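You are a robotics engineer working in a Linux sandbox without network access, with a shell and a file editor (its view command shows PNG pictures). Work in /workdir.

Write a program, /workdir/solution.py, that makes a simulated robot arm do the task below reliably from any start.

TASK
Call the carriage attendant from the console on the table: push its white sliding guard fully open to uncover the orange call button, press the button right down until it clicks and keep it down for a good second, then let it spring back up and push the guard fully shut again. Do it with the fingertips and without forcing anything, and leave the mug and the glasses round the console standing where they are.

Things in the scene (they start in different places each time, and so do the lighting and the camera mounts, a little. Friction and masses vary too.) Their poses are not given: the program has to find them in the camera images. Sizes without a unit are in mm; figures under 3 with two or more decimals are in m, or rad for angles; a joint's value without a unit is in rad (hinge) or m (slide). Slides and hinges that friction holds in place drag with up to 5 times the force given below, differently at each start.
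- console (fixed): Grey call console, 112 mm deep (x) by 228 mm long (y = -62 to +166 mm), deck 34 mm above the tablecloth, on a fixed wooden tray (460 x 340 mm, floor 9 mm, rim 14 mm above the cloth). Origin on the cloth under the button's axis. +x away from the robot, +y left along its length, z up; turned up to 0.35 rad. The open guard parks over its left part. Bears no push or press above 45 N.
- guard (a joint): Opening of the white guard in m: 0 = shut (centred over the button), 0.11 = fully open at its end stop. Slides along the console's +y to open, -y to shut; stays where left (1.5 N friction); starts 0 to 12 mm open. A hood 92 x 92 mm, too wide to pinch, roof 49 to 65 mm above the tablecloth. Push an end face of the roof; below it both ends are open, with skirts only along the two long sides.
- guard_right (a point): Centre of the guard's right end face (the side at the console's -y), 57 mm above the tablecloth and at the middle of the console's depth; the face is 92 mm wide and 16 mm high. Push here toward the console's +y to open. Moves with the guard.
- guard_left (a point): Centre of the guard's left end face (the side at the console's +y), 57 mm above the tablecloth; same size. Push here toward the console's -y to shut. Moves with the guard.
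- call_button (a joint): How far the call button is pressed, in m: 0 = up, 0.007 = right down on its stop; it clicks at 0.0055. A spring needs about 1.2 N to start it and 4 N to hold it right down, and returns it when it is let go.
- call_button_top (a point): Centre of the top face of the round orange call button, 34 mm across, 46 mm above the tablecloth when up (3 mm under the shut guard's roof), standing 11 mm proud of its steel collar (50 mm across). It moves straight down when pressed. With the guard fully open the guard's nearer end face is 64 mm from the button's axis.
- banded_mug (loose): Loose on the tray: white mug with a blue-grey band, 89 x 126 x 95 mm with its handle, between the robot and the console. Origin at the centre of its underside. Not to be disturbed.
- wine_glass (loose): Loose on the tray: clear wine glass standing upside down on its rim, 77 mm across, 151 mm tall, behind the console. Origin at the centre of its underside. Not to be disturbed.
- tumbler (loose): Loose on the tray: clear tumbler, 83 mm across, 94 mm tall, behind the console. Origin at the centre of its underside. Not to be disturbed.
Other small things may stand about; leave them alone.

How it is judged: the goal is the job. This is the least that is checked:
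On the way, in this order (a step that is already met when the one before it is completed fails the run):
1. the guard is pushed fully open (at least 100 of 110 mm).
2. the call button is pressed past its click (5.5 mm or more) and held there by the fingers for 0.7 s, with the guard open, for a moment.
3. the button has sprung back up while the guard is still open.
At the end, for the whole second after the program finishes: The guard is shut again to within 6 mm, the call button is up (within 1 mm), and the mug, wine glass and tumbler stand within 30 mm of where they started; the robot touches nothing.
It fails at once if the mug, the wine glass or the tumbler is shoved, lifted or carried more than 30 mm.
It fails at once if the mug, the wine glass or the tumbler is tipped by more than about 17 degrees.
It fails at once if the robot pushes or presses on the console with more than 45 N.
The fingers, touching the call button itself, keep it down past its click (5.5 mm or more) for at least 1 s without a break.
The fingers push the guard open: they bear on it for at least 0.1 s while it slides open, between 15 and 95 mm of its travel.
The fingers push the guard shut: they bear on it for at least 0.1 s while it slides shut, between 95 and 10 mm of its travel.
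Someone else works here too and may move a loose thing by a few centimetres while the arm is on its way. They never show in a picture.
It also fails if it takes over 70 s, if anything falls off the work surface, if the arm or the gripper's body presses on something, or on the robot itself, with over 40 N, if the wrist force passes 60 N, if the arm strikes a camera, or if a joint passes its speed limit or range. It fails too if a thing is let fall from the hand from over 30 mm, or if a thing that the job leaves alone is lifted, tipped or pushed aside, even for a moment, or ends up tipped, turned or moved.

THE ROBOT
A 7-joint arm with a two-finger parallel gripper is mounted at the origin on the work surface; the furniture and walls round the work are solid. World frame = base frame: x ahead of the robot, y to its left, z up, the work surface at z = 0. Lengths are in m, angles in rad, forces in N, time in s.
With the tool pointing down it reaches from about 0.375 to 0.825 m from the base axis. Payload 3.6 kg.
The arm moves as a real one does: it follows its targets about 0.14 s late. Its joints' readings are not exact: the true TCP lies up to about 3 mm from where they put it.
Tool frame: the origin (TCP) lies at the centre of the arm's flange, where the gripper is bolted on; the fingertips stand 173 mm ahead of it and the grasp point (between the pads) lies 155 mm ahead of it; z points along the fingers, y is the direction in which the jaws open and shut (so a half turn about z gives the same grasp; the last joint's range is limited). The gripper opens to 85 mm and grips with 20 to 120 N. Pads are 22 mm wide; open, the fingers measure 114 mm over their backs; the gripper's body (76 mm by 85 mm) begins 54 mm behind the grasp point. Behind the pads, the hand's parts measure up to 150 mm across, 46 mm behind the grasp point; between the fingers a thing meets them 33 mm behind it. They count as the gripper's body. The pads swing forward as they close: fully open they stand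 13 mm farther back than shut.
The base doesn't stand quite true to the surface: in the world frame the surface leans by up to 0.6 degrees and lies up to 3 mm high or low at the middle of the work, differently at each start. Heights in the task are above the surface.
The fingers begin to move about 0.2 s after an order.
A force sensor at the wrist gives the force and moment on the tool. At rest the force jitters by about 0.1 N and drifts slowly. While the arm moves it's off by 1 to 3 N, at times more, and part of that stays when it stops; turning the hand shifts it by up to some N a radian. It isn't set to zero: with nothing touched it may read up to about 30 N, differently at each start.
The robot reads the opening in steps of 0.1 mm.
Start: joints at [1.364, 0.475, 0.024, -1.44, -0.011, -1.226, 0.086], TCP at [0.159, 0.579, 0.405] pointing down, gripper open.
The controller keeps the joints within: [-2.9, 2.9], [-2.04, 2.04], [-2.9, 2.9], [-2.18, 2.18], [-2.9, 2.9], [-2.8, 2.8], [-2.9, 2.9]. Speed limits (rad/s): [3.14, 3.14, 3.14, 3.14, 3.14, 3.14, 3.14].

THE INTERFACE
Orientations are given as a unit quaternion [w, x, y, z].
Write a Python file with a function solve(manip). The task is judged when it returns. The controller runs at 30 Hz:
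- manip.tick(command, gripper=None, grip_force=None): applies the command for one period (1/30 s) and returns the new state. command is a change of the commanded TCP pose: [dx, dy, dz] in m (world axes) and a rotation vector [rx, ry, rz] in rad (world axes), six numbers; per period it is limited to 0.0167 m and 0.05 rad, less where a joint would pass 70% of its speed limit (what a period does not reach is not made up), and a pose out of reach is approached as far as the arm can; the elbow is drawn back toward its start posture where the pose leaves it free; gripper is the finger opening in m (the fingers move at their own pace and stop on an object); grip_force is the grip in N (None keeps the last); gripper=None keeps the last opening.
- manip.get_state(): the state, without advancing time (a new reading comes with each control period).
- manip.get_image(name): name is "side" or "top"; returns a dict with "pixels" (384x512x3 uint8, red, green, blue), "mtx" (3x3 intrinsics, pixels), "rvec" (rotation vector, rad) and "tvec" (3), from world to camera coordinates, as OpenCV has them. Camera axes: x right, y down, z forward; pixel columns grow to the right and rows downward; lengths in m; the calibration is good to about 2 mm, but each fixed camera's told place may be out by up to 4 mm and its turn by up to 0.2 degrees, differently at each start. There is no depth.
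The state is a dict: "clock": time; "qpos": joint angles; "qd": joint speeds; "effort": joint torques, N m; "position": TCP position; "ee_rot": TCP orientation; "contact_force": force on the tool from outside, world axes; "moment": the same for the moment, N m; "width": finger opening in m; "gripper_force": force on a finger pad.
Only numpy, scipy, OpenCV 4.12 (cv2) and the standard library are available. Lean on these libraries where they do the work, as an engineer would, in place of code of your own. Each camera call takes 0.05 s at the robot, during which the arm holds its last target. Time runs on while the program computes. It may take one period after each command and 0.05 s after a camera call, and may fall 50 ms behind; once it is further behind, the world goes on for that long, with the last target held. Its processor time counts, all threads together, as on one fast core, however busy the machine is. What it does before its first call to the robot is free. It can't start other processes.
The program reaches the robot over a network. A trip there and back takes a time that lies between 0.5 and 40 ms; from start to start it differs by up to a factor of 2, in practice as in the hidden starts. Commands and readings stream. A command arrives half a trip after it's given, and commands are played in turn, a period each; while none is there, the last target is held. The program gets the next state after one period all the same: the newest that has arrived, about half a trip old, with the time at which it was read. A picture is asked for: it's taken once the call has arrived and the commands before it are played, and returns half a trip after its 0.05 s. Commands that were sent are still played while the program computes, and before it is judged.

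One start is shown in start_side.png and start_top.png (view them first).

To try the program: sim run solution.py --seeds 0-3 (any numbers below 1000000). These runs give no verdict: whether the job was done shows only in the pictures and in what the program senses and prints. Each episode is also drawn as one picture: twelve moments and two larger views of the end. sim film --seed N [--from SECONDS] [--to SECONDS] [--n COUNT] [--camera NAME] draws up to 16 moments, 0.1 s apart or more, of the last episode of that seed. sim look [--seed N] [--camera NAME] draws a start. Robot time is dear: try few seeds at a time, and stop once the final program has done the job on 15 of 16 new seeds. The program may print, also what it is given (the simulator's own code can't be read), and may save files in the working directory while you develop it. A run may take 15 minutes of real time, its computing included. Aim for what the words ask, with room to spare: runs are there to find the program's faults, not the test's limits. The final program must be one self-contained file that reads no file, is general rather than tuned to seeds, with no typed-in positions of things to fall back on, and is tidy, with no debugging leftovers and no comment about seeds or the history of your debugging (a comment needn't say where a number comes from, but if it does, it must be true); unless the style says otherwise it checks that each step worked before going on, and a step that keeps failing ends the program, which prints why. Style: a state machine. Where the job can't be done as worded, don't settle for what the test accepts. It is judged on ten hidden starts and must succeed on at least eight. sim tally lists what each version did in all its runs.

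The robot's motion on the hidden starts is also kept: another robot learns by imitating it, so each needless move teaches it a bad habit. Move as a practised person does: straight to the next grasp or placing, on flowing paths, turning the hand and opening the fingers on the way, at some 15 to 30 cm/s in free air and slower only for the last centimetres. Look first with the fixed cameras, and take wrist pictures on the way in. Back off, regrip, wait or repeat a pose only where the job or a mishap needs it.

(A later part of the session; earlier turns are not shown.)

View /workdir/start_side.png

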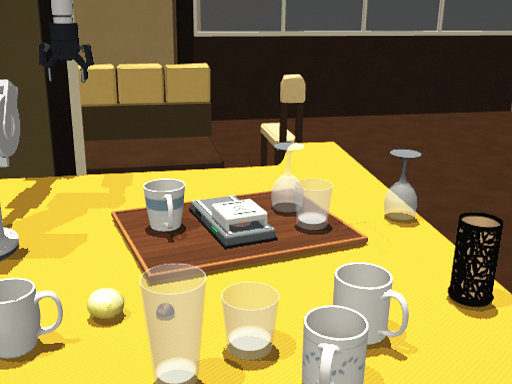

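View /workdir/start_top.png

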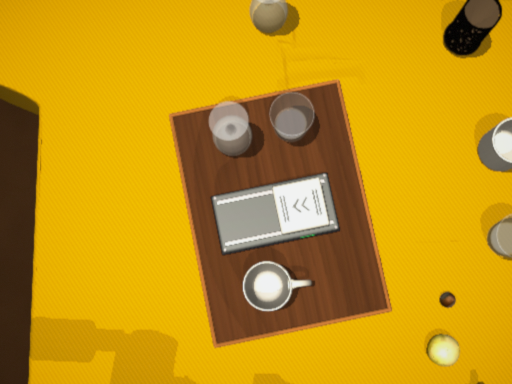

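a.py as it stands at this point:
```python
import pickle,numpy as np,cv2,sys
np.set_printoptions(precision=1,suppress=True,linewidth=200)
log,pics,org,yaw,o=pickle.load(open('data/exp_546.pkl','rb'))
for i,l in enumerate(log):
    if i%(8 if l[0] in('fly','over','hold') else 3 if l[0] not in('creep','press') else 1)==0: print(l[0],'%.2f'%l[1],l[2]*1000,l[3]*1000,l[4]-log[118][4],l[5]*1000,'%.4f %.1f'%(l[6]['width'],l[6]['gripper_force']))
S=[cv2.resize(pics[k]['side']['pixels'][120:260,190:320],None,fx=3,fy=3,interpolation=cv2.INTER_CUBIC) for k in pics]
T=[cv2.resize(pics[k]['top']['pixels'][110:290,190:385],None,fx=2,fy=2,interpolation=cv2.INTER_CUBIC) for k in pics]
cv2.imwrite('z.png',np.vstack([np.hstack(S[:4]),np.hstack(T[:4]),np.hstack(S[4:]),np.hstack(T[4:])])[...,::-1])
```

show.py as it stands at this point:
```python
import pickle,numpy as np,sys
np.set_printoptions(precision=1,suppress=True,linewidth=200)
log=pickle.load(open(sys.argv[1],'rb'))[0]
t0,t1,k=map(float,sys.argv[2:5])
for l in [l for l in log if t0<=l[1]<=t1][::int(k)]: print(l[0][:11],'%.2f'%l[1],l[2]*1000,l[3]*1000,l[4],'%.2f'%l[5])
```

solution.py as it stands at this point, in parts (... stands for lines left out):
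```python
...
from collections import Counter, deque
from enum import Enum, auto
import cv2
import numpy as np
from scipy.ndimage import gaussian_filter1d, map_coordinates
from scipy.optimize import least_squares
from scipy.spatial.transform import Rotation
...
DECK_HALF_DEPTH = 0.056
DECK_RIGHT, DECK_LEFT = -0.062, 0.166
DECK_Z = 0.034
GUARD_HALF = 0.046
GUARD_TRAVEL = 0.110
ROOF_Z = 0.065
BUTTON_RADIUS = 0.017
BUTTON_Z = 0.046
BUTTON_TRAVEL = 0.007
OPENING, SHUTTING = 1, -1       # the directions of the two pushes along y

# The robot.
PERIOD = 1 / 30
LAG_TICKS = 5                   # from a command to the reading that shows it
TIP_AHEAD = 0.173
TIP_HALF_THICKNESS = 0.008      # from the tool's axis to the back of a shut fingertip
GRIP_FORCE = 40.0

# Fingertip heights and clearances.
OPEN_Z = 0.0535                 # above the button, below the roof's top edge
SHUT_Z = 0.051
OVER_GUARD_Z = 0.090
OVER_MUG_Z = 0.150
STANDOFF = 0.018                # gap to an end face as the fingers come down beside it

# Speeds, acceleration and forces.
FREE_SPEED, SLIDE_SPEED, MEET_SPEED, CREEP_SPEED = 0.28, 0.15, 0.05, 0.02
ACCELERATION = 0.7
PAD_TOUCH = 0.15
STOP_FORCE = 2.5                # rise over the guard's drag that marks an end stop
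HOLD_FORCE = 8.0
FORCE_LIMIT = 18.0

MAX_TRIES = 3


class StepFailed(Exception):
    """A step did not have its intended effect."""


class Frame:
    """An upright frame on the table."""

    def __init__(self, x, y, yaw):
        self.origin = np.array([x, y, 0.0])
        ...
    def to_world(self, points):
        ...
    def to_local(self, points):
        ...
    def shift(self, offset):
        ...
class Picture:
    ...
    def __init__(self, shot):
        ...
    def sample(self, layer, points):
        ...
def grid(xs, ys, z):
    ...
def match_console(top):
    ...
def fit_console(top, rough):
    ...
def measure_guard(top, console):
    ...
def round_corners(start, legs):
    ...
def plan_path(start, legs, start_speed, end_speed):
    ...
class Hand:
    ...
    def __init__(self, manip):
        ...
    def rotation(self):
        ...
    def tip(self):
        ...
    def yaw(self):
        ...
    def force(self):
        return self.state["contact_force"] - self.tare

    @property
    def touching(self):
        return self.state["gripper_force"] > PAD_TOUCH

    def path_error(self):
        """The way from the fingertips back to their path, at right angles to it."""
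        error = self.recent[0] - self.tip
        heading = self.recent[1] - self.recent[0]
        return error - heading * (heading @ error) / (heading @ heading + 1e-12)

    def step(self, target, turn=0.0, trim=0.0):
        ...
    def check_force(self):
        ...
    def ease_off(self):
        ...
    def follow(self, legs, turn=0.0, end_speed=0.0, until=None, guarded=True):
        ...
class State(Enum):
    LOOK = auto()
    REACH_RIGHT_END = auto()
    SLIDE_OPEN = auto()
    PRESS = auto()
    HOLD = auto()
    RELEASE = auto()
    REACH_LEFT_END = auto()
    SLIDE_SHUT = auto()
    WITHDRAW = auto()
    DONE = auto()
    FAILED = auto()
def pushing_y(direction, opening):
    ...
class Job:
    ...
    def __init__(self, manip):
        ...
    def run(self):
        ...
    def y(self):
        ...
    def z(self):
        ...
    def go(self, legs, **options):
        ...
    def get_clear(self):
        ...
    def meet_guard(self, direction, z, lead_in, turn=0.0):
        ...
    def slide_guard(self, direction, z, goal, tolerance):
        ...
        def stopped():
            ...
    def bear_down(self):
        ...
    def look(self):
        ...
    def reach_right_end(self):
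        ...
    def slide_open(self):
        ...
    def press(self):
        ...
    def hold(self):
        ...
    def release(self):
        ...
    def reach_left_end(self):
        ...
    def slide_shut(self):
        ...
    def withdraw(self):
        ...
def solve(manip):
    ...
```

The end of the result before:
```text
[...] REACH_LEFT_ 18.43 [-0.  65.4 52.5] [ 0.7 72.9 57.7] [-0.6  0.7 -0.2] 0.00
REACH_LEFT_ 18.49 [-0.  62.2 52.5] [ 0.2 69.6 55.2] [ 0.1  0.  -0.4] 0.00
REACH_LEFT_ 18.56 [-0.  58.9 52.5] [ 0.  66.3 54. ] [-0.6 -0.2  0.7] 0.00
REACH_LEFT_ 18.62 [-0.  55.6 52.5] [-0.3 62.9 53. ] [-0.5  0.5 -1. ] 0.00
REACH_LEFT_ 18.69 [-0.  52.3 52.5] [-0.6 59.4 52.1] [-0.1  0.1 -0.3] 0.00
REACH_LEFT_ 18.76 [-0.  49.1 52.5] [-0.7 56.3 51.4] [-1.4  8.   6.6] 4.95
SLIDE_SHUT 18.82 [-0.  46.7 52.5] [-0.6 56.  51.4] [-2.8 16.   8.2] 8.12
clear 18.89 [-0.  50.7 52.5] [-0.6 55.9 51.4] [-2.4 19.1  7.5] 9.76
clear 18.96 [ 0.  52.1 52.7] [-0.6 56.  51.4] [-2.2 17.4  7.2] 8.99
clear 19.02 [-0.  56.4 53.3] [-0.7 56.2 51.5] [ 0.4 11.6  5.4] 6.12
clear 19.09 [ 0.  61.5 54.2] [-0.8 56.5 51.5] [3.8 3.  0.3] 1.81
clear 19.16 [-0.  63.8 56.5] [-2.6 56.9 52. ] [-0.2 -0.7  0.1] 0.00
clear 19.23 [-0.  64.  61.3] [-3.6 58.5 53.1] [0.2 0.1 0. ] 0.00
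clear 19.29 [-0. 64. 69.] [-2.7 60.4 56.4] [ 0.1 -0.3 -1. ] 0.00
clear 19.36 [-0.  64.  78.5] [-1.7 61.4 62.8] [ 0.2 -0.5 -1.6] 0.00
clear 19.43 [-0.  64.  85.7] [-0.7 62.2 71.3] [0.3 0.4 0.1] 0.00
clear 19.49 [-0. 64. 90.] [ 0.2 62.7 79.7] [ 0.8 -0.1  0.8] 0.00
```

```bash
cd /workdir; cat > b.py <<'E'
import pickle,numpy as np,sys
np.set_printoptions(precision=1,suppress=True,linewidth=200)
log=pickle.load(open(sys.argv[1],'rb'))[0]
T=np.array([l[2] for l in log]);M=np.array([l[3] for l in log]);C=np.cumsum([l[7][:3] for l in log],0)
trim=C[:,2]-(T[:,2]-T[0,2])
print('true z offset',(0.4047-log[0][6]['position'][2])*1000)
for i in range(6,150,5):
    e=T[i-5]-M[i];h=T[i-4]-T[i-5];a=h@e/np.linalg.norm(h);e=e-h*(h@e)/(h@h)
    print(i,'%.1f'%(T[i,2]*1000),e*1000,'along %.1f trim z %.1f'%(a*1000,trim[i]*1000),log[i][6]['qpos']*10)
E
python3 b.py data/run_*
```

```text
true z offset 3.8760810885830055
6 226.3 [ 0.6  0.8 -0.1] along -0.8 trim z -0.5 [ 13.6   4.7   0.2 -14.5  -0.1 -12.2   0.8]
11 222.8 [-0.5 -0.3 -2.1] along -8.3 trim z -1.1 [ 13.5   4.5   0.1 -14.9  -0.1 -12.    0.6]
16 217.8 [-1.1 -1.1 -2.8] along -13.9 trim z -1.5 [ 13.1   4.2  -0.1 -15.5   0.1 -11.7   0.2]
21 212.8 [-1.3 -1.3 -2.8] along -13.9 trim z -1.9 [ 12.7   3.9  -0.5 -16.2   0.2 -11.4   0.1]
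26 207.8 [-1.2 -1.2 -2.5] along -13.8 trim z -2.3 [ 12.3   3.6  -0.9 -16.8   0.3 -11.1   0. ]
31 202.8 [-1.1 -1.1 -2.2] along -13.9 trim z -2.7 [ 11.8   3.4  -1.3 -17.3   0.5 -10.8   0.2]
36 197.8 [-1. -1. -2.] along -14.3 trim z -3.0 [ 11.3   3.2  -1.7 -17.7   0.6 -10.6   0.5]
41 192.7 [-0.8 -0.9 -1.8] along -14.3 trim z -3.3 [ 10.8   3.2  -2.2 -17.9   0.8 -10.4   0.8]
46 187.7 [-0.9 -0.8 -3. ] along -14.0 trim z -3.6 [ 10.1   3.2  -2.6 -18.1   0.9 -10.2   1.2]
51 182.7 [-1.  -0.7 -3.6] along -13.8 trim z -4.1 [  9.4   3.3  -2.9 -18.2   1.1 -10.1   1.5]
56 177.7 [ 0.9  1.6 -1.6] along -13.8 trim z -4.6 [  8.7   3.5  -3.2 -18.2   1.3 -10.    1.9]
61 172.6 [ 1.6  2.5 -1. ] along -13.2 trim z -4.7 [  7.8   3.8  -3.5 -18.    1.5 -10.    2.2]
66 167.6 [ 1.2  1.9 -0.8] along -12.8 trim z -4.9 [  6.9   4.1  -3.6 -17.7   1.7 -10.    2.4]
71 162.6 [ 0.6  1.  -0.7] along -12.8 trim z -5.0 [  6.    4.5  -3.7 -17.3   1.9 -10.    2.6]
76 157.1 [ 0.9  1.4 -1. ] along -13.6 trim z -5.5 [  5.1   4.9  -3.7 -16.9   2.  -10.1   2.7]
81 149.3 [ 0.9  1.2 -0.9] along -14.3 trim z -6.1 [  4.1   5.2  -3.6 -16.4   2.1 -10.1   2.6]
86 139.3 [ 1.8  1.3 -0.7] along -14.1 trim z -6.6 [  3.1   5.5  -3.5 -16.2   2.1 -10.1   2.3]
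91 127.7 [-0.7  0.2 -1.7] along -13.1 trim z -7.0 [  2.2   5.6  -3.3 -16.2   2.1  -9.9   1.6]
96 115.4 [-1.6  0.5 -2. ] along -12.3 trim z -8.1 [  1.3   5.7  -3.1 -16.5   2.1  -9.5   0.9]
101 94.7 [-2.6  1.1 -1.8] along -10.5 trim z -10.7 [  0.6   5.8  -3.  -16.8   2.   -9.1   0.3]
106 66.5 [-2.   2.2 -0.8] along -8.9 trim z -9.3 [  0.2   6.   -2.8 -17.    2.   -8.6   0. ]
111 54.1 [-1.1  2.2  0. ] along -2.6 trim z -5.9 [ -0.    6.3  -2.5 -17.3   2.   -8.1  -0. ]
116 53.5 [-0.8 -0.2 -0.9] along -2.7 trim z -5.4 [  0.    6.4  -2.4 -17.3   2.   -7.9   0.2]
121 53.5 [-0.8 -0.   0.5] along -2.1 trim z -5.5 [  0.1   6.4  -2.3 -17.3   1.9  -7.9   0.4]
126 53.5 [-0.3  0.   1.5] along -7.5 trim z -5.3 [  0.3   6.4  -2.2 -17.3   1.8  -7.9   0.8]
131 53.5 [ 0.4 -0.   2. ] along -9.5 trim z -5.1 [  0.7   6.4  -2.  -17.3   1.7  -7.9   1.2]
136 53.5 [0.3 0.  1.9] along -9.6 trim z -4.8 [  1.    6.5  -1.9 -17.1   1.6  -8.    1.7]
141 53.5 [0.6 0.  1.6] along -7.1 trim z -4.5 [  1.3   6.5  -1.8 -17.    1.5  -8.    2.2]
146 53.5 [ 0.8 -0.   1.3] along -1.5 trim z -4.3 [  1.4   6.5  -1.8 -17.    1.4  -8.1   2.4]
```

```bash
cd /workdir; cat > edit.py <<'E'
s=open('solution.py').read()
a=s.index('# The robot.'); b=s.index('class StepFailed')
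s=s[:a]+'''# The robot.
PERIOD = 1 / 30
LAG_TICKS = 5                   # from a command to the reading that shows it
TIP_AHEAD = 0.173
FINGER_BACK = 0.013             # from the tool's axis to the back of a shut fingertip
GRIP_FORCE = 40.0

# Fingertip heights and clearances.
OPEN_Z = 0.0535                 # above the button, below the roof's top edge
SHUT_Z = 0.051
OVER_GUARD_Z = 0.090
OVER_MUG_Z = 0.150
STANDOFF = 0.016                # gap to an end face as the fingers come down beside it

# Speeds, acceleration, forces and patience.
FREE_SPEED, NEAR_SPEED, MEET_SPEED, BUTTON_SPEED = 0.28, 0.15, 0.04, 0.018
ACCELERATION = 0.7
PAD_TOUCH = 0.15
STOP_FORCE = 2.5                # rise over the running force that marks an end stop
HOLD_FORCE = 6.0
FORCE_LIMIT = 25.0
HOLD_TIME = 1.2
MAX_TRIES = 3

DOWN = np.array([0.0, 0.0, -1.0])


'''+s[b:]
s=s.replace("BUTTON_TRAVEL = 0.007\n","BUTTON_CLICK, BUTTON_TRAVEL = 0.0055, 0.007\n")
a=s.index('    def path_error')
s=s[:a]+'''    @property
    def speed(self):
        return np.linalg.norm(self.recent[-1] - self.recent[-2]) / PERIOD

    def path_error(self):
        """The way from the fingertips back to their path, at right angles to it."""
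        error = self.recent[0] - self.tip
        heading = self.recent[1] - self.recent[0]
        return error - heading * (heading @ error) / (heading @ heading + 1e-12)

    def step(self, target, turn=0.0, trim=0.0):
        """Spend one period going to target. The force is zeroed while nothing is touched."""
        command = np.r_[target - self.target + trim, 0, 0, turn]
        self.target = target
        self.recent.append(target)
        self.state = self.manip.tick(command, gripper=0.0, grip_force=GRIP_FORCE)
        if not self.touching:
            self.tare += 0.12 * np.clip(self.force, -2, 2)

    def check_force(self):
        if np.linalg.norm(self.force) > FORCE_LIMIT:
            raise StepFailed(f"met a resistance of {np.linalg.norm(self.force):.0f} N")

    def ease_off(self):
        """Take back the motion that was commanded but not yet made."""
        for point in (self.recent[3], self.recent[1]):
            self.step(point)
        self.recent.extend([self.target] * LAG_TICKS)

    def follow(self, legs, turn=0.0, end_speed=0.0, until=None, guarded=True):
        """Flow on along the legs, turning on the way. True if until() ended the move.

        High above the console, the arm's offset from its commanded pose is trimmed away.
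        """
        path = plan_path(self.target, legs, self.speed, end_speed)
        covered = np.cumsum(np.linalg.norm(np.diff(path, axis=0, prepend=[self.target]), axis=1))
        share = np.minimum(covered / (0.8 * covered[-1]), 1)
        turns = np.diff(turn * share ** 2 * (3 - 2 * share), prepend=0)
        for point, angle in zip(path, turns):
            self.step(point, angle, 0.03 * self.path_error() if point[2] > OVER_MUG_Z else 0.0)
            if guarded:
                self.check_force()
            if until and until():
                return True
        return False

    def push_to_stop(self, heading, distance, fast, slow, margin):
        """Push along heading to a stop expected within margin of distance, landing on it slowly."""
        start = self.tip
        forces, travel = deque(maxlen=20), deque([0.0], maxlen=3)
        while (self.target - start) @ heading < distance + 6 * margin:
            to_come = (self.target - self.recent[0]) @ heading
            spare = max(distance - margin - travel[-1] - to_come, 0)
            speed = min(fast, self.speed + ACCELERATION * PERIOD, slow + 4.0 * spare)
            # Give way upward rather than lean on the thing that is being slid.
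            leaning = self.force[2] > abs(self.force @ heading) + 4.0
            self.step(self.target + (heading * speed - DOWN * 0.01 * leaning) * PERIOD)
            self.check_force()
            forces.append(-self.force @ heading)
            travel.append((self.tip - start) @ heading)
            stalled = len(forces) > LAG_TICKS and np.ptp(travel) < speed * PERIOD
            if stalled and forces[-1] > np.median(forces) + STOP_FORCE:
                return
        raise StepFailed("no end stop was felt")


# ---------------------------------------------------------------- the job

class State(Enum):
    LOOK = auto()
    REACH_RIGHT_END = auto()
    SLIDE_OPEN = auto()
    REACH_BUTTON = auto()
    PRESS = auto()
    HOLD = auto()
    RELEASE = auto()
    REACH_LEFT_END = auto()
    SLIDE_SHUT = auto()
    WITHDRAW = auto()
    DONE = auto()
    FAILED = auto()


def pushing_y(direction, opening):
    """The fingertips' y while they push the guard in that direction at that opening."""
    return opening - direction * (GUARD_HALF + FINGER_BACK)


class Job:
    """The state machine. Each state's method checks its own result and raises StepFailed."""

    def __init__(self, manip):
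        self.manip = manip
        self.hand = Hand(manip)
        self.console = None         # its frame: first as seen, then corrected by touch
        self.opening = None         # of the guard, as last seen or felt
        self.button_top = None      # height at which the button was first felt
        self.open_z = OPEN_Z
        # state: (action, next state, state to try again from)
        self.table = {
            State.LOOK: (self.look, State.REACH_RIGHT_END, State.LOOK),
            State.REACH_RIGHT_END: (self.reach_right_end, State.SLIDE_OPEN, State.REACH_RIGHT_END),
            State.SLIDE_OPEN: (self.slide_open, State.REACH_BUTTON, State.REACH_RIGHT_END),
            State.REACH_BUTTON: (self.reach_button, State.PRESS, State.REACH_BUTTON),
            State.PRESS: (self.press, State.HOLD, State.REACH_BUTTON),
            State.HOLD: (self.hold, State.RELEASE, State.REACH_BUTTON),
            State.RELEASE: (self.release, State.REACH_LEFT_END, State.REACH_BUTTON),
            State.REACH_LEFT_END: (self.reach_left_end, State.SLIDE_SHUT, State.REACH_LEFT_END),
            State.SLIDE_SHUT: (self.slide_shut, State.WITHDRAW, State.REACH_LEFT_END),
            State.WITHDRAW: (self.withdraw, State.DONE, State.WITHDRAW),
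        }

    def run(self):
        state, failures = State.LOOK, Counter()
        while state in self.table:
            action, onward, again = self.table[state]
            try:
                action()
                state = onward
            except StepFailed as why:
                failures[state] += 1
                print(f"{state.name} failed (try {failures[state]} of {MAX_TRIES}): {why}")
                if state is not State.LOOK:
                    self.get_clear()
                state = again if failures[state] < MAX_TRIES else State.FAILED
        print("Attendant called, guard shut." if state is State.DONE else "Giving up.")

    # Moves in the console's frame. Legs are (y, z, speed, rounding), all over its centre line.

    @property
    def y(self):
        return self.console.to_local(self.hand.tip)[1]

    @property
    def z(self):
        return self.console.to_local(self.hand.tip)[2]

    def go(self, legs, **options):
        return self.hand.follow([(self.console.to_world([0, y, z]), speed, rounding)
                                 for y, z, speed, rounding in legs], **options)

    def get_clear(self):
        """After a mishap, give way to whatever pushes on the fingers and rise above the guard."""
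        give = np.clip(0.002 * self.hand.force @ self.console.axes[:, 1], -0.008, 0.008)
        y, z = self.y + give, self.z
        self.hand.ease_off()
        self.go([(y, z + 0.003, NEAR_SPEED, 0.004),
                 (y, max(OVER_GUARD_Z, z + 0.015), NEAR_SPEED, 0)], guarded=False)

    def meet_guard(self, direction, z, lead_in, turn=0.0):
        """After lead_in, come down beside an end face and touch it. Returns how far off it was."""
        face = pushing_y(direction, self.opening)
        legs = lead_in + [(face - direction * STANDOFF, z, NEAR_SPEED, 0.008),
                          (face + direction * 0.025, z, MEET_SPEED, 0)]
        if not self.go(legs, turn=turn, until=lambda: self.hand.touching and self.z < OVER_MUG_Z):
            raise StepFailed("the guard's end face was not felt")
        if self.z > z + 0.007:
            raise StepFailed("the fingers touched something before they were beside the guard")
        return self.y - face

    def slide_guard(self, direction, goal):
        """Push the guard to its end stop at opening goal. Returns how far off the stop was."""
        stop = pushing_y(direction, goal)
        try:
            self.hand.push_to_stop(direction * self.console.axes[:, 1], direction * (stop - self.y),
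                                   fast=NEAR_SPEED, slow=0.010, margin=0.003)
        finally:
            self.opening = goal + self.y - stop
        short = direction * (goal - self.opening)
        if short > 0.004:
            raise StepFailed(f"the guard stuck {short * 1000:.0f} mm before its end stop")
        self.opening = goal
        return self.y - stop

    # The states.

    def look(self):
        top = Picture(self.manip.get_image("top"))
        score, rough = match_console(top)
        if score < 0.5:
            raise StepFailed("the console was not found in the top picture")
        self.console = fit_console(top, fit_console(top, rough))
        contrast, self.opening = measure_guard(top, self.console)
        if contrast < 1.0:
            raise StepFailed("the guard was not found on the console")

    def reach_right_end(self):
        lead_in = [(pushing_y(OPENING, self.opening) - STANDOFF, OVER_GUARD_Z, FREE_SPEED, 0.022)]
        if self.z > OVER_MUG_Z:
            lead_in.insert(0, (DECK_LEFT / 2, OVER_MUG_Z, FREE_SPEED, 0.10))
        turn = (self.console.yaw - self.hand.yaw + np.pi) % (2 * np.pi) - np.pi
        self.console.shift([0, self.meet_guard(OPENING, self.open_z, lead_in, turn), 0])

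    def slide_open(self):
        self.console.shift([0, self.slide_guard(OPENING, GUARD_TRAVEL), 0])

    def reach_button(self):
        self.go([(0, self.open_z + 0.007, FREE_SPEED, 0.006), (0, self.open_z - 0.001, MEET_SPEED, 0)],
                end_speed=BUTTON_SPEED)
        if not self.go([(0, DECK_Z, BUTTON_SPEED, 0)], until=lambda: self.hand.touching):
            raise StepFailed("the button was not felt")
        self.button_top = self.z

    def press(self):
        self.hand.push_to_stop(DOWN, BUTTON_TRAVEL, fast=BUTTON_SPEED, slow=0.003, margin=0.0015)
        depth = self.button_top - self.z
        if depth < BUTTON_CLICK:
            raise StepFailed(f"the button gave only {depth * 1000:.1f} mm")
        self.console.shift([0, 0, self.z - (BUTTON_Z - BUTTON_TRAVEL)])

    def hold(self):
        """Keep the button on its stop, pressing on a little if the force sags."""
        for _ in range(round(HOLD_TIME / PERIOD)):
            sagging = self.hand.force[2] < HOLD_FORCE
            self.hand.step(self.hand.target + DOWN * 0.002 * PERIOD * sagging)
            self.hand.check_force()
            if not self.hand.touching or BUTTON_Z - self.z < BUTTON_CLICK:
                raise StepFailed("the button did not stay down")

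    def release(self):
        """Lift gently, and feel the button follow the fingertips up."""
        self.go([(0, ROOF_Z, MEET_SPEED, 0)], until=lambda: not self.hand.touching)
        if self.hand.touching or self.z < BUTTON_Z - 0.0015:
            raise StepFailed("the button did not spring back up")

    def reach_left_end(self):
        lead_in = [(pushing_y(SHUTTING, self.opening) + STANDOFF, OVER_GUARD_Z, FREE_SPEED, 0.022)]
        if self.z < ROOF_Z:
            lead_in.insert(0, (0, OVER_GUARD_Z, FREE_SPEED, 0.03))
        self.opening += self.meet_guard(SHUTTING, SHUT_Z, lead_in)

    def slide_shut(self):
        self.slide_guard(SHUTTING, 0.0)

    def withdraw(self):
        self.go([(self.y + 0.008, self.z + 0.004, NEAR_SPEED, 0.008),
                 (self.y + 0.020, self.z + 0.070, FREE_SPEED, 0)])
        if self.hand.touching:
            raise StepFailed("the fingers still touch something")


def solve(manip):
    Job(manip).run()
'''
open('solution.py','w').write(s)
E
python3 edit.py; rm data/run_*; cat solution.py dev_tail.py > dev.py; sim run dev.py --seeds 0-2; python3 show.py data/run_5469* 3.4 30 2
```

```text
seed 0: ran (18.24 s)
  peaks (forces smoothed over 0.04 s; joint_speed as a share of its limit): {'wrist_N': 30.43, 'joint_speed': 0.19}
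  printed:
    REACH_RIGHT_END t=4.1 [  1.2 -52.2  53.3] Fmax 2.9 med 1.1 touch y -52.2..-52.2 z 53.3..53.3
    SLIDE_OPEN      t=5.7 [ 0.6 47.4 51.9] Fmax 7.0 med 3.5 touch y -51.2..47.4 z 51.8..53.3
    REACH_BUTTON    t=6.8 [ 0.9 -0.4 47.3] Fmax 10.4 med 0.8 touch y -0.4..47.5 z 47.3..51.9
    PRESS           t=7.6 [ 1.2 -1.9 40.6] Fmax 8.6 med 4.7 touch y -1.9..-0.2 z 40.6..46.7
    HOLD            t=8.1 [ 1.2 -1.9 40.2] Fmax 25.1 med 17.9 touch y -1.9..-1.9 z 40.2..40.6
    HOLD failed (try 1 of 3): met a resistance of 25 N
    REACH_BUTTON    t=9.8 [ 0.7  0.2 47.6] Fmax 1.7 med 0.7 touch y 0.2..0.2 z 47.6..47.6
    PRESS           t=10.9 [ 1.2 -2.2 40.6] Fmax 7.4 med 4.4 touch y -2.2..0.1 z 40.6..47.1
    HOLD            t=12.1 [ 1.2 -2.2 40.4] Fmax 17.2 med 12.6 touch y -2.2..-2.2 z 40.4..40.6
    RELEASE         t=12.6 [-1.2 -3.9 49.3] Fmax 17.9 med 5.0 touch y -3.8..-2.2 z 40.3..47.8
    REACH_LEFT_END  t=14.4 [  0.3 166.5  49.6] Fmax 2.2 med 0.7 touch y 166.5..166.5 z 49.6..49.6
    SLIDE_SHUT      t=16.1 [ 1.  56.4 52.3] Fmax 6.0 med 3.5 touch y 56.4..165.6 z 49.7..52.4
    WITHDRAW        t=16.8 [  1.1  75.  113.4] Fmax 7.6 med 0.9 touch y 56.3..56.5 z 52.3..52.4
    Attendant called, guard shut.
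    run_5469_-792 yaw -0.34 open 10.0
seed 1: ran (17.94 s)
  peaks (forces smoothed over 0.04 s; joint_speed as a share of its limit): {'wrist_N': 26.84, 'joint_speed': 0.19}
  printed:
    REACH_RIGHT_END t=3.7 [  1.  -64.5  50.3] Fmax 4.2 med 1.0 touch y -64.5..-64.5 z 50.3..50.3
    SLIDE_OPEN      t=5.4 [ 2.2 43.9 50.5] Fmax 8.7 med 6.1 touch y -64.6..43.9 z 50.2..50.5
    REACH_BUTTON    t=6.5 [  2.8 -10.5  45.8] Fmax 10.3 med 0.7 touch y -10.5..43.9 z 45.8..50.6
    PRESS           t=7.4 [  1.8 -10.2  38.7] Fmax 7.9 med 4.7 touch y -10.5..-10.2 z 38.7..45.2
    HOLD            t=8.4 [  1.8 -10.2  38.3] Fmax 25.0 med 19.1 touch y -10.2..-10.2 z 38.3..38.7
    HOLD failed (try 1 of 3): met a resistance of 25 N
    REACH_BUTTON    t=10.0 [  1.4 -10.7  45.6] Fmax 1.5 med 0.7 touch y -10.7..-10.7 z 45.6..45.6
    PRESS           t=10.9 [  1.4 -10.6  38.7] Fmax 6.4 med 3.3 touch y -10.7..-10.6 z 38.7..45.1
    HOLD            t=12.1 [  1.4 -10.7  38.5] Fmax 15.3 med 12.3 touch y -10.7..-10.6 z 38.5..38.7
    RELEASE         t=12.6 [ -0.4 -10.1  46.6] Fmax 15.9 med 4.4 touch y -10.7..-10.2 z 38.5..45.1
    REACH_LEFT_END  t=14.4 [  1.6 162.6  49. ] Fmax 6.0 med 0.8 touch y 162.6..162.6 z 49.0..49.0
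    SLIDE_SHUT      t=15.8 [ 0.3 52.7 48. ] Fmax 8.6 med 6.5 touch y 52.7..161.8 z 47.9..49.0
    WITHDRAW        t=16.5 [  1.   63.4 103.8] Fmax 12.0 med 1.3 touch y 52.6..52.9 z 48.0..48.2
    Attendant called, guard shut.
    run_5298_275 yaw 0.32 open 2.0
seed 2: ran (18.86 s)
  peaks (forces smoothed over 0.04 s; joint_speed as a share of its limit): {'wrist_N': 29.27, 'joint_speed': 0.27}
  printed:
    REACH_RIGHT_END t=4.0 [  0.3 -51.2  53.6] Fmax 3.4 med 1.0 touch y -51.2..-51.2 z 53.6..53.6
    SLIDE_OPEN      t=5.6 [-0.1 47.6 54.3] Fmax 16.0 med 7.7 touch y -51.1..47.6 z 52.9..54.3
    REACH_BUTTON    t=6.9 [-0.   0.5 44.1] Fmax 10.4 med 0.8 touch y 0.5..47.7 z 44.1..54.5
    PRESS           t=7.9 [ 0.3 -1.9 37.2] Fmax 7.9 med 4.9 touch y -1.9..0.3 z 37.2..43.6
    HOLD            t=8.6 [ 0.4 -1.9 36.8] Fmax 25.1 med 17.0 touch y -1.9..-1.9 z 36.8..37.2
    HOLD failed (try 1 of 3): met a resistance of 25 N
    REACH_BUTTON    t=10.3 [ 0.2  0.2 44. ] Fmax 3.5 med 0.9 touch y 0.2..0.2 z 44.0..44.0
    PRESS           t=11.3 [ 0.4 -1.8 37.2] Fmax 8.3 med 4.7 touch y -1.9..0.1 z 37.2..43.5
    HOLD            t=12.5 [ 0.4 -1.8 37. ] Fmax 15.2 med 12.8 touch y -1.9..-1.8 z 37.0..37.2
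    RELEASE         t=13.0 [-2.6 -3.1 45.8] Fmax 15.8 med 5.5 touch y -3.2..-1.8 z 37.0..44.3
    REACH_LEFT_END  t=15.0 [ -0.5 165.3  46.8] Fmax 5.5 med 0.7 touch y 165.3..165.3 z 46.8..46.8
    SLIDE_SHUT      t=16.6 [-1.3 55.3 46.8] Fmax 9.4 med 7.3 touch y 55.3..164.7 z 46.8..47.0
    WITHDRAW        t=17.4 [  0.   76.  106.9] Fmax 11.0 med 1.2 touch y 55.2..55.5 z 46.9..47.2
    Attendant called, guard shut.
    run_5098_-738 yaw -0.28 open 11.0
seed 0 drawn, picture: /workdir/pics/film_13_0.png
seed 1 drawn, picture: /workdir/pics/film_13_1.png
seed 2 drawn, picture: /workdir/pics/film_13_2.png
3 run
REACH_RIGHT 3.42 [ -0.  -59.8  86.7] [  2.3 -42.6 103. ] [-0.8 -0.2  0.5] 0.00
REACH_RIGHT 3.49 [ -0.  -63.7  78.2] [  2.3 -53.9  97.4] [-0.4  0.5 -0.2] 0.00
REACH_RIGHT 3.56 [ -0.  -65.   68.1] [  2.3 -60.7  90.5] [ 0.5 -1.2  0.1] 0.00
REACH_RIGHT 3.62 [ -0.  -65.   60.4] [  2.1 -64.3  81.6] [-0.4 -0.5 -0.9] 0.00
REACH_RIGHT 3.69 [ -0.  -63.3  55.8] [  1.7 -65.3  72. ] [-0.  -0.2 -0.2] 0.00
REACH_RIGHT 3.76 [ -0.  -59.4  53.7] [  1.2 -64.8  63.9] [ 0.3  0.3 -0.1] 0.00
REACH_RIGHT 3.83 [  0.  -56.1  53.5] [  1.  -62.7  58.4] [ 0.4  0.3 -0.2] 0.00
REACH_RIGHT 3.89 [  0.  -53.4  53.5] [  1.  -59.8  55.3] [ 0.   0.6 -0.6] 0.00
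REACH_RIGHT 3.96 [ -0.  -50.7  53.5] [  1.2 -56.8  54.1] [-0.2  0.5  0.1] 0.00
REACH_RIGHT 4.03 [ -0.  -48.1  53.5] [  1.2 -53.7  53.6] [-0.3  0.6  0.3] 0.00
SLIDE_OPEN 4.09 [ -0.  -44.7  53.5] [  1.2 -51.2  53.3] [ 0.  -2.1  2.7] 1.32
SLIDE_OPEN 4.16 [ -0.  -38.1  53.5] [  1.2 -49.5  52.9] [ 0.5 -3.6  2.1] 1.34
SLIDE_OPEN 4.22 [ -0.  -28.7  53.5] [  1.2 -46.3  52.7] [ 0.8 -3.9  2.9] 1.48
SLIDE_OPEN 4.29 [  0.  -18.7  53.5] [  1.  -39.7  52.4] [ 1.7 -3.4  2.4] 1.52
SLIDE_OPEN 4.36 [ 0.  -8.7 53.5] [  0.2 -31.   52. ] [ 2.1 -3.4  0.5] 1.56
SLIDE_OPEN 4.42 [ 0.   1.3 53.5] [  0.2 -20.9  52.2] [ 1.3 -3.2 -2.1] 1.53
SLIDE_OPEN 4.49 [ 0.  11.3 53.5] [ -0.  -10.5  52.7] [ 0.8 -2.3 -2.4] 1.51
SLIDE_OPEN 4.56 [ 0.  19.5 53.5] [-0.  -0.4 52.8] [ 1.4 -1.8 -2.7] 1.51
SLIDE_OPEN 4.62 [ 0.  25.6 53.5] [ 0.   9.5 52.9] [ 1.8 -3.1 -2.1] 1.50
SLIDE_OPEN 4.69 [ 0.  30.3 53.5] [ 0.  18.8 52.9] [ 1.3 -3.4 -1.1] 1.47
SLIDE_OPEN 4.76 [ 0.  33.7 53.5] [ 0.1 25.6 52.9] [ 0.8 -2.7 -1.5] 1.37
SLIDE_OPEN 4.83 [ 0.  36.5 53.5] [ 0.1 30.4 53. ] [ 0.5 -2.3 -1.7] 1.34
SLIDE_OPEN 4.89 [ 0.  38.6 53.5] [ 0.1 34.  53. ] [ 0.7 -2.3 -1.4] 1.31
SLIDE_OPEN 4.96 [ 0.  40.3 53.5] [ 0.1 36.8 53. ] [ 0.5 -2.3 -1.4] 1.29
SLIDE_OPEN 5.03 [ 0.  41.7 53.5] [ 0.1 39.  53. ] [ 0.5 -2.3 -1.8] 1.27
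SLIDE_OPEN 5.09 [ 0.  42.8 53.5] [ 0.1 40.7 53. ] [ 0.4 -2.3 -1.4] 1.27
SLIDE_OPEN 5.16 [ 0.  43.6 53.5] [ 0.1 42.  53. ] [ 0.1 -2.9 -0.4] 1.27
SLIDE_OPEN 5.22 [ 0.  44.3 53.5] [ 0.1 43.2 52.9] [ 0.3 -2.7  2.2] 1.30
SLIDE_OPEN 5.29 [-0.  45.  53.5] [ 0.1 44.4 52.7] [ 0.6 -2.6  2.5] 1.30
SLIDE_OPEN 5.36 [-0.  45.6 53.5] [ 0.1 45.5 52.5] [-0.  -2.3  2.9] 1.31
SLIDE_OPEN 5.42 [-0.  46.3 53.5] [ 0.2 46.8 52.3] [-0.3 -2.3  2.5] 1.30
SLIDE_OPEN 5.49 [-0.  47.  53.5] [ 0.3 47.4 52.1] [-0.8 -3.5  3.2] 1.52
SLIDE_OPEN 5.56 [-0.  47.6 53.5] [ 0.4 47.4 52. ] [-2.  -3.8  3.4] 1.98
SLIDE_OPEN 5.62 [-0.  48.3 53.5] [ 0.6 47.4 51.8] [-3.2 -4.   3. ] 2.18
REACH_BUTTO 5.69 [-0.  47.9 53.6] [ 0.7 47.5 51.9] [-4.9 -6.4  1.8] 3.21
REACH_BUTTO 5.76 [-0.  44.2 54.1] [ 0.8 47.5 51.9] [-7.  -7.6  1.4] 3.87
REACH_BUTTO 5.83 [-0.  37.5 55. ] [ 0.6 47.4 51.9] [-3.9 -5.  -1.3] 2.59
REACH_BUTTO 5.89 [-0.  27.8 56.3] [ 1.8 46.9 52.5] [ 0.2 -0.1  0.6] 0.00
REACH_BUTTO 5.96 [-0.  16.  57.9] [ 2.7 44.4 53.9] [0.3 0.5 0.1] 0.00
REACH_BUTTO 6.03 [-0.   6.9 59.1] [ 1.8 37.4 55.2] [-0.2  1.7  0.6] 0.00
REACH_BUTTO 6.09 [-0.   0.7 59.8] [ 2.  24.5 56.9] [ 0.   0.1 -0.1] 0.00
REACH_BUTTO 6.16 [-0.  -2.5 58.3] [ 2.3 12.4 58.3] [-0.8 -0.5  0.5] 0.00
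REACH_BUTTO 6.22 [-0.  -3.5 54.8] [ 2.7  1.3 58.9] [ 0.  -3.   0.1] 0.00
REACH_BUTTO 6.29 [-0.  -3.6 52.5] [ 1.7 -2.8 57.7] [-0.6  1.  -0.5] 0.00
REACH_BUTTO 6.36 [-0.  -3.6 51.3] [ 1.2 -2.9 56.5] [0.  0.2 0. ] 0.00
REACH_BUTTO 6.42 [-0.  -3.6 50.1] [ 1.7 -3.  55.5] [-0.2 -0.1 -0.2] 0.00
REACH_BUTTO 6.49 [-0.  -3.6 48.9] [ 1.7 -2.7 53.9] [-0.2  0.2 -0.4] 0.00
REACH_BUTTO 6.56 [-0.  -3.6 47.7] [ 1.5 -2.3 52.2] [-0.2 -0.5 -0.2] 0.00
REACH_BUTTO 6.62 [-0.  -3.6 46.6] [ 1.3 -1.8 50.4] [-0.2  0.2  0.2] 0.00
REACH_BUTTO 6.69 [-0.  -3.6 45.4] [ 1.1 -1.1 48.8] [0.5 0.5 0.2] 0.00
REACH_BUTTO 6.76 [-0.  -3.6 44.2] [ 0.9 -0.4 47.3] [-0.  -1.   1.4] 0.61
PRESS 6.83 [-0.  -3.6 43.4] [ 0.9 -0.2 46. ] [ 0.3 -0.8  1.7] 0.87
PRESS 6.89 [-0.  -3.6 42.8] [ 0.9 -0.3 44.7] [-0.1  0.3  2.7] 1.11
PRESS 6.96 [-0.  -3.6 42.4] [ 0.8 -0.2 43.8] [-0.3 -0.1  2.6] 1.30
PRESS 7.03 [-0.  -3.6 42.1] [ 0.8 -0.2 43. ] [-0.1  0.1  2.7] 1.44
PRESS 7.09 [-0.  -3.6 41.8] [ 0.9 -0.3 42.4] [-0.9  1.9  3.1] 1.56
PRESS 7.16 [-0.  -3.6 41.6] [ 0.9 -0.4 42. ] [-0.8  3.   3.6] 1.64
PRESS 7.22 [-0.  -3.6 41.4] [ 0.9 -0.6 41.7] [-0.8  3.2  3.4] 1.71
PRESS 7.29 [-0.  -3.6 41.2] [ 1.  -1.  41.4] [-0.9  3.2  3.3] 1.73
PRESS 7.36 [-0.  -3.6 41. ] [ 1.1 -1.4 41.2] [-0.4  3.1  3.5] 1.77
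PRESS 7.42 [-0.  -3.6 40.8] [ 1.1 -1.7 41. ] [-0.7  3.3  3.4] 1.83
PRESS 7.49 [-0.  -3.6 40.6] [ 1.1 -1.9 40.8] [-0.5  3.3  3.8] 1.88
PRESS 7.56 [-0.  -3.6 40.4] [ 1.2 -1.9 40.7] [-0.6  3.8  5.5] 2.75
HOLD 7.62 [-0.  -3.6 40.3] [ 1.2 -1.9 40.6] [-1.7  4.2  8.3] 4.33
HOLD 7.69 [-0.  -3.6 40.3] [ 1.2 -1.9 40.5] [-2.1  4.6 11.6] 5.82
HOLD 7.76 [-0.  -3.6 40.3] [ 1.2 -1.9 40.4] [-2.9  4.6 14. ] 7.09
HOLD 7.83 [-0.  -3.6 40.3] [ 1.2 -1.9 40.4] [-3.5  4.5 16.4] 8.27
HOLD 7.89 [-0.  -3.6 40.3] [ 1.2 -1.9 40.3] [-3.9  4.6 18.8] 9.40
HOLD 7.96 [-0.  -3.6 40.3] [ 1.2 -1.9 40.3] [-4.7  4.6 21. ] 10.51
HOLD 8.03 [-0.  -3.6 40.3] [ 1.2 -1.9 40.2] [-5.2  4.6 23.1] 11.59
clear 8.09 [-0.  -3.6 40.3] [ 1.2 -1.9 40.2] [-5.9  5.  25.3] 12.65
clear 8.16 [-0.  -3.2 40.4] [ 1.3 -1.9 40.1] [-6.4  4.8 27.3] 13.68
clear 8.22 [-0.  -0.4 41.3] [ 1.3 -1.9 40.1] [-7.   4.5 29.3] 14.56
clear 8.29 [ 0.   4.  42.8] [ 1.3 -1.9 40.1] [-7.6  3.6 29.4] 14.81
clear 8.36 [-0.   5.9 45.8] [ 1.2 -1.8 40.2] [-3.3 -0.9 22.3] 11.08
clear 8.43 [-0.   6.1 51.2] [ 1.1 -1.6 40.5] [ 1.2 -3.7  9. ] 4.50
clear 8.49 [-0.   6.1 59.5] [ 1.  -1.6 41.6] [ 2.2 -1.4  2.6] 1.66
clear 8.56 [-0.   6.1 69.2] [ 0.5 -1.9 46.2] [ 1.6 -2.1  0.6] 0.70
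clear 8.62 [-0.   6.1 78.6] [-0.6  0.4 53.9] [ 0.2 -1.  -1.2] 0.00
clear 8.69 [-0.   6.1 85.8] [-0.3  2.7 63.7] [-0.2 -0.   0.2] 0.00
clear 8.76 [-0.   6.1 90.2] [ 0.3  5.3 73.5] [1.  1.  0.6] 0.00
clear 8.82 [-0.   6.1 91.6] [ 0.4  8.1 81.5] [-0.4  0.3 -0.4] 0.00
REACH_BUTTO 8.89 [ 0.   5.3 89.3] [ 0.5  9.9 86.7] [-0.3  0.1  0.7] 0.00
REACH_BUTTO 8.96 [ 0.   3.7 84.3] [ 0.6  9.3 88.8] [ 0.1 -0.5  0.7] 0.00
REACH_BUTTO 9.03 [-0.   1.2 76.6] [ 0.6  9.3 88.6] [-0.4  0.3 -0.4] 0.00
REACH_BUTTO 9.09 [-0.  -1.8 67.4] [ 2.7  8.  87.1] [-0.3 -0.3  1.6] 0.00
REACH_BUTTO 9.16 [-0.  -3.3 60.5] [ 3.9  5.4 80.4] [0.5 0.4 0.1] 0.00
REACH_BUTTO 9.22 [-0.  -3.6 56.3] [ 2.9  1.8 71.9] [-0.5 -0.4 -1.5] 0.00
REACH_BUTTO 9.29 [-0.  -3.6 54.1] [ 2.  -1.2 64.4] [ 0.4  0.1 -1.3] 0.00
REACH_BUTTO 9.36 [-0.  -3.6 52.9] [ 1.7 -3.6 59.2] [-0.2  0.6 -0.5] 0.00
REACH_BUTTO 9.43 [-0.  -3.6 51.7] [ 1.9 -5.5 55.9] [-0.1  0.   0.3] 0.00
REACH_BUTTO 9.49 [-0.  -3.6 50.5] [ 2.  -6.3 53.8] [-0.2 -0.7 -0.1] 0.00
REACH_BUTTO 9.56 [-0.  -3.6 49.4] [ 1.8 -4.9 52.2] [ 0.2  0.3 -0. ] 0.00
REACH_BUTTO 9.62 [-0.  -3.6 48.2] [ 1.5 -3.6 50.8] [0.5 0.3 0.4] 0.00
REACH_BUTTO 9.69 [-0.  -3.6 47. ] [ 1.2 -2.1 49.5] [ 0.1  0.1 -0.1] 0.00
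REACH_BUTTO 9.76 [-0.  -3.6 45.8] [ 0.8 -0.5 48.3] [ 0.1 -0.1  0.1] 0.00
PRESS 9.82 [-0.  -3.6 44.8] [ 0.7  0.1 47.1] [-0.1  0.9  1.2] 0.64
PRESS 9.89 [-0.  -3.6 44.1] [ 0.7  0.1 46. ] [-0.4 -0.6  1.7] 0.86
PRESS 9.96 [-0.  -3.6 43.5] [ 0.7  0.  45. ] [-0.5  0.8  2.1] 1.06
PRESS 10.03 [-0.  -3.6 43. ] [ 0.7 -0.  44.1] [-0.9  2.1  1.9] 1.22
PRESS 10.09 [-0.  -3.6 42.7] [ 0.7 -0.2 43.5] [-0.8  2.4  2.9] 1.36
PRESS 10.16 [-0.  -3.6 42.5] [ 0.8 -0.6 43. ] [-0.8  2.9  2.8] 1.47
PRESS 10.22 [-0.  -3.6 42.2] [ 0.9 -1.1 42.6] [-1.   2.8  3.2] 1.54
PRESS 10.29 [-0.  -3.6 42. ] [ 1.  -1.4 42.3] [-0.5  2.6  3.2] 1.56
PRESS 10.36 [-0.  -3.6 41.8] [ 1.1 -1.7 42.1] [-0.5  2.6  3.4] 1.64
PRESS 10.43 [-0.  -3.6 41.6] [ 1.1 -1.9 41.8] [-0.4  3.   3.5] 1.68
PRESS 10.49 [-0.  -3.6 41.4] [ 1.1 -2.  41.6] [-0.7  2.8  3.4] 1.71
PRESS 10.56 [-0.  -3.6 41.2] [ 1.1 -2.1 41.4] [-0.9  3.5  3.7] 1.75
PRESS 10.62 [-0.  -3.6 41. ] [ 1.1 -2.1 41.2] [-0.8  3.6  3.8] 1.78
PRESS 10.69 [-0.  -3.6 40.8] [ 1.2 -2.2 41. ] [-0.7  3.6  4. ] 1.84
PRESS 10.76 [-0.  -3.6 40.6] [ 1.2 -2.2 40.8] [-0.9  3.3  4. ] 1.88
PRESS 10.82 [-0.  -3.6 40.4] [ 1.2 -2.2 40.6] [-1.   3.6  5.5] 2.67
HOLD 10.89 [-0.  -3.6 40.3] [ 1.2 -2.2 40.6] [-1.1  3.8  7.1] 3.31
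HOLD 10.96 [-0.  -3.6 40.3] [ 1.2 -2.2 40.6] [-1.1  4.   7.5] 3.76
HOLD 11.03 [-0.  -3.6 40.3] [ 1.2 -2.2 40.6] [-1.3  4.1  8.3] 4.04
HOLD 11.09 [-0.  -3.6 40.3] [ 1.2 -2.2 40.5] [-1.2  4.2  8.8] 4.29
HOLD 11.16 [-0.  -3.6 40.3] [ 1.2 -2.2 40.5] [-1.4  4.   9.2] 4.52
HOLD 11.22 [-0.  -3.6 40.3] [ 1.2 -2.2 40.5] [-1.   4.1  9.7] 4.74
HOLD 11.29 [-0.  -3.6 40.3] [ 1.1 -2.2 40.5] [-1.3  4.1  9.8] 4.95
HOLD 11.36 [-0.  -3.6 40.3] [ 1.2 -2.2 40.5] [-1.5  4.2 10.6] 5.25
HOLD 11.43 [-0.  -3.6 40.3] [ 1.2 -2.2 40.5] [-1.5  4.1 11.2] 5.55
HOLD 11.49 [-0.  -3.6 40.3] [ 1.2 -2.2 40.5] [-1.9  4.1 11.9] 5.85
HOLD 11.56 [-0.  -3.6 40.3] [ 1.2 -2.2 40.5] [-1.9  4.  12.5] 6.14
HOLD 11.62 [-0.  -3.6 40.3] [ 1.2 -2.2 40.4] [-2.2  4.2 13.1] 6.42
HOLD 11.69 [-0.  -3.6 40.3] [ 1.2 -2.2 40.4] [-2.4  4.2 13.6] 6.70
HOLD 11.76 [-0.  -3.6 40.3] [ 1.2 -2.2 40.4] [-2.4  4.3 14.1] 6.97
HOLD 11.82 [-0.  -3.6 40.3] [ 1.2 -2.2 40.4] [-2.4  4.3 14.8] 7.24
HOLD 11.89 [-0.  -3.6 40.3] [ 1.2 -2.2 40.4] [-2.2  4.2 14.9] 7.50
HOLD 11.96 [-0.  -3.6 40.3] [ 1.2 -2.2 40.4] [-2.7  4.3 15.6] 7.75
HOLD 12.03 [-0.  -3.6 40.3] [ 1.2 -2.2 40.4] [-3.   4.2 15.9] 8.00
RELEASE 12.09 [-0.  -3.6 40.7] [ 1.2 -2.2 40.4] [-2.9  4.5 16.7] 8.24
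RELEASE 12.16 [-0.  -3.6 43.1] [ 1.2 -2.2 40.3] [-3.5  4.5 16.9] 8.44
RELEASE 12.22 [-0.  -3.6 45.7] [ 1.2 -2.2 40.3] [-2.7  4.8 16.5] 8.17
RELEASE 12.29 [-0.  -3.6 48.3] [ 1.2 -2.2 40.6] [-1.1  3.9  6.7] 3.32
RELEASE 12.36 [-0.  -3.6 50.9] [ 1.  -2.4 41.4] [1.7 3.5 2.9] 1.66
RELEASE 12.43 [-0.  -3.6 53.5] [ 0.  -3.3 43.5] [1.5 1.8 2.1] 1.29
RELEASE 12.49 [-0.  -3.6 56.1] [-0.8 -3.7 46.2] [0.7 1.4 1.5] 0.74
RELEASE 12.56 [-0.  -3.6 58.7] [-1.2 -3.9 49.3] [-0.5  0.7 -0.2] 0.00
REACH_LEFT_ 12.62 [-0.  -3.5 62.8] [-1.  -3.8 52.6] [-0.2  0.1 -0. ] 0.00
REACH_LEFT_ 12.69 [-0.  -2.9 69.8] [-0.5 -3.6 56.2] [-0.2 -0.3 -0.4] 0.00
REACH_LEFT_ 12.76 [-0.  -0.2 78.5] [-0.1 -3.5 61.1] [-0.3 -0.  -0.1] 0.00
REACH_LEFT_ 12.82 [-0.   4.8 85. ] [ 0.4 -3.3 68. ] [-0.  -0.2 -0.2] 0.00
REACH_LEFT_ 12.89 [-0.  12.  89.3] [ 1.3 -2.5 75.8] [-0.2 -0.5  0.2] 0.00
REACH_LEFT_ 12.96 [-0.  22.2 91.4] [ 2.3 -0.9 82.5] [ 1.  -1.6  1. ] 0.00
REACH_LEFT_ 13.03 [ 0.  35.7 91.6] [ 1.5  6.4 87.3] [ 0.9 -1.9  0.4] 0.00
REACH_LEFT_ 13.09 [-0.  52.2 91.6] [ 1.2 19.5 89.7] [ 0.2  1.1 -0.7] 0.00
REACH_LEFT_ 13.16 [-0.  70.5 91.6] [ 1.5 33.  92.4] [ 0.3 -0.2  0.6] 0.00
REACH_LEFT_ 13.22 [-0.  89.  91.6] [ 2.  49.  94.2] [-0.2 -0.4 -0. ] 0.00
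REACH_LEFT_ 13.29 [ -0.  107.4  91.6] [ 1.9 66.7 94.7] [ 0.2  0.4 -1.1] 0.00
REACH_LEFT_ 13.36 [  0.  125.8  91.6] [ 1.9 84.9 94.9] [ 0.7  0.4 -0.5] 0.00
REACH_LEFT_ 13.43 [ -0.  142.3  91.6] [  1.8 103.4  94.9] [-0.1  1.2  0.9] 0.00
REACH_LEFT_ 13.49 [ -0.  155.9  91.6] [  1.6 122.   95. ] [-1.2  0.1 -0.6] 0.00
REACH_LEFT_ 13.56 [ -0.  166.3  91. ] [  0.7 140.5  95. ] [-0.3 -0.  -0.3] 0.00
REACH_LEFT_ 13.62 [ -0.  173.6  88.1] [  0.  157.7  94.8] [-1.6  1.4 -0.7] 0.00
REACH_LEFT_ 13.69 [  0.  178.3  83.1] [  0.6 167.9  93.8] [0.2 0.8 0.7] 0.00
REACH_LEFT_ 13.76 [  0.  181.   75.5] [  0.5 175.1  90.4] [0.5 0.2 0.4] 0.00
REACH_LEFT_ 13.82 [ -0.  181.4  65.8] [  0.2 179.3  84.9] [-0.5 -0.3  0.2] 0.00
REACH_LEFT_ 13.89 [ -0.  181.3  58.6] [  0.7 182.   77.3] [-0.1 -0.2 -0.5] 0.00
REACH_LEFT_ 13.96 [ -0.  179.3  54.5] [  2.6 183.6  69.7] [0.7 0.3 0.6] 0.00
REACH_LEFT_ 14.03 [ -0.  175.2  52.7] [  2.4 183.4  62.4] [-0.1 -0.5 -0.9] 0.00
REACH_LEFT_ 14.09 [ -0.  172.2  52.6] [  1.5 181.8  57.2] [-0.4  0.2 -0.3] 0.00
REACH_LEFT_ 14.16 [ -0.  169.6  52.6] [  1.3 178.6  54.4] [ 0.2  0.2 -0.3] 0.00
REACH_LEFT_ 14.22 [ -0.  166.9  52.6] [  1.2 175.5  52.9] [ 0.4  0.3 -0.2] 0.00
REACH_LEFT_ 14.29 [ -0.  164.3  52.6] [  0.9 172.4  51.6] [0.2 0.2 0.2] 0.00
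REACH_LEFT_ 14.36 [ -0.  161.7  52.6] [  0.6 169.4  50.3] [ 0.1 -0.4 -0.2] 0.00
REACH_LEFT_ 14.43 [ -0.  159.   52.6] [  0.3 166.5  49.6] [-0.1  1.1  0.4] 1.79
SLIDE_SHUT 14.49 [ -0.  154.1  52.6] [  0.3 164.7  49.8] [ 0.5  3.1 -2.4] 1.30
SLIDE_SHUT 14.56 [ -0.  146.   52.6] [  0.2 161.7  50.1] [ 0.5  3.  -2.4] 1.36
SLIDE_SHUT 14.62 [ -0.  136.   52.6] [  0.2 156.7  50.6] [ 0.1  3.  -2.8] 1.44
SLIDE_SHUT 14.69 [ -0.  126.   52.6] [  0.2 149.1  51. ] [-0.4  3.3 -2.8] 1.50
SLIDE_SHUT 14.76 [ -0.  116.   52.6] [  0.4 139.6  51.4] [-1.   3.1 -2.2] 1.52
SLIDE_SHUT 14.82 [ -0.  106.   52.6] [  0.6 129.6  51.8] [-2.  3. -2.] 1.53
SLIDE_SHUT 14.89 [-0.  96.  52.6] [  0.8 119.4  52. ] [-1.5  2.3 -2.4] 1.53
SLIDE_SHUT 14.96 [-0.  86.5 52.6] [  0.9 109.3  52.1] [-1.9  2.7 -1.4] 1.53
SLIDE_SHUT 15.03 [-0.  79.4 52.6] [ 1.  99.3 52.2] [-1.7  2.2 -2.4] 1.51
SLIDE_SHUT 15.09 [-0.  73.9 52.6] [ 1.1 89.9 52.3] [-2.1  2.9 -1.7] 1.46
SLIDE_SHUT 15.16 [-0.  69.7 52.6] [ 1.1 82.3 52.4] [-1.9  2.5 -2.1] 1.40
SLIDE_SHUT 15.22 [-0.  66.3 52.6] [ 1.1 76.4 52.4] [-1.1  2.7 -1.7] 1.36
SLIDE_SHUT 15.29 [-0.  63.7 52.6] [ 1.1 71.9 52.3] [-1.3  2.8 -2. ] 1.33
SLIDE_SHUT 15.36 [-0.  61.7 52.6] [ 1.1 68.4 52.3] [-0.7  2.1 -2.1] 1.31
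SLIDE_SHUT 15.43 [-0.  60.1 52.6] [ 1.  65.7 52.3] [-0.6  2.5 -1.5] 1.29
SLIDE_SHUT 15.49 [-0.  58.9 52.6] [ 1.  63.6 52.3] [-1.3  2.2 -1.5] 1.28
SLIDE_SHUT 15.56 [-0.  57.9 52.6] [ 1.  61.9 52.3] [-0.9  1.8 -1.5] 1.27
SLIDE_SHUT 15.62 [-0.  57.2 52.6] [ 1.  60.6 52.3] [-0.4  2.8 -1.5] 1.26
SLIDE_SHUT 15.69 [-0.  56.5 52.6] [ 1.  59.5 52.3] [-0.7  2.4 -1.7] 1.25
SLIDE_SHUT 15.76 [-0.  55.8 52.6] [ 1.  58.7 52.3] [-0.4  2.8 -1.4] 1.25
SLIDE_SHUT 15.82 [-0.  55.2 52.6] [ 1.  58.  52.3] [-0.9  2.6 -1.6] 1.25
SLIDE_SHUT 15.89 [-0.  54.5 52.6] [ 1.  57.3 52.3] [-0.8  2.6 -1.5] 1.25
SLIDE_SHUT 15.96 [-0.  53.8 52.6] [ 1.  56.6 52.3] [-1.   2.7 -1.5] 1.25
SLIDE_SHUT 16.02 [-0.  53.2 52.6] [ 1.  56.4 52.3] [-1.4  4.5 -1.1] 2.26
WITHDRAW 16.09 [-0.  53.5 52.8] [ 1.  56.3 52.3] [-2.2  6.4 -0.6] 3.15
WITHDRAW 16.16 [-0.  56.9 53.9] [ 1.  56.3 52.3] [-2.4  7.1 -1.6] 3.39
WITHDRAW 16.23 [-0.  62.  56.8] [ 1.  56.3 52.3] [-1.9  6.  -2.6] 3.01
WITHDRAW 16.29 [-0.  65.2 61.8] [ 0.4 56.6 52.9] [ 0.3 -0.6 -0.5] 0.00
WITHDRAW 16.36 [-0.  66.7 69.4] [-1.  57.4 55.4] [-0.2 -0.8 -0.7] 0.00
WITHDRAW 16.43 [-0.  68.7 79.9] [ 0.2 59.4 60.5] [-0.2 -0.8 -0.2] 0.00
WITHDRAW 16.49 [-0. 71. 93.] [ 1.  61.7 68.1] [ 0.2  0.3 -0.4] 0.00
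WITHDRAW 16.56 [ -0.   73.1 104.6] [ 1.4 64.2 78.2] [-0.2 -0.5 -0.4] 0.00
WITHDRAW 16.62 [ -0.   74.7 113.2] [ 1.7 67.  89.8] [ 0.2  0.4 -0.1] 0.00
WITHDRAW 16.69 [ -0.   75.8 119. ] [  1.8  69.9 100.9] [-0.9  0.5  0.7] 0.00
WITHDRAW 16.76 [ -0.   76.3 121.7] [  1.4  73.1 109.9] [-0.1  0.3  0.8] 0.00
```

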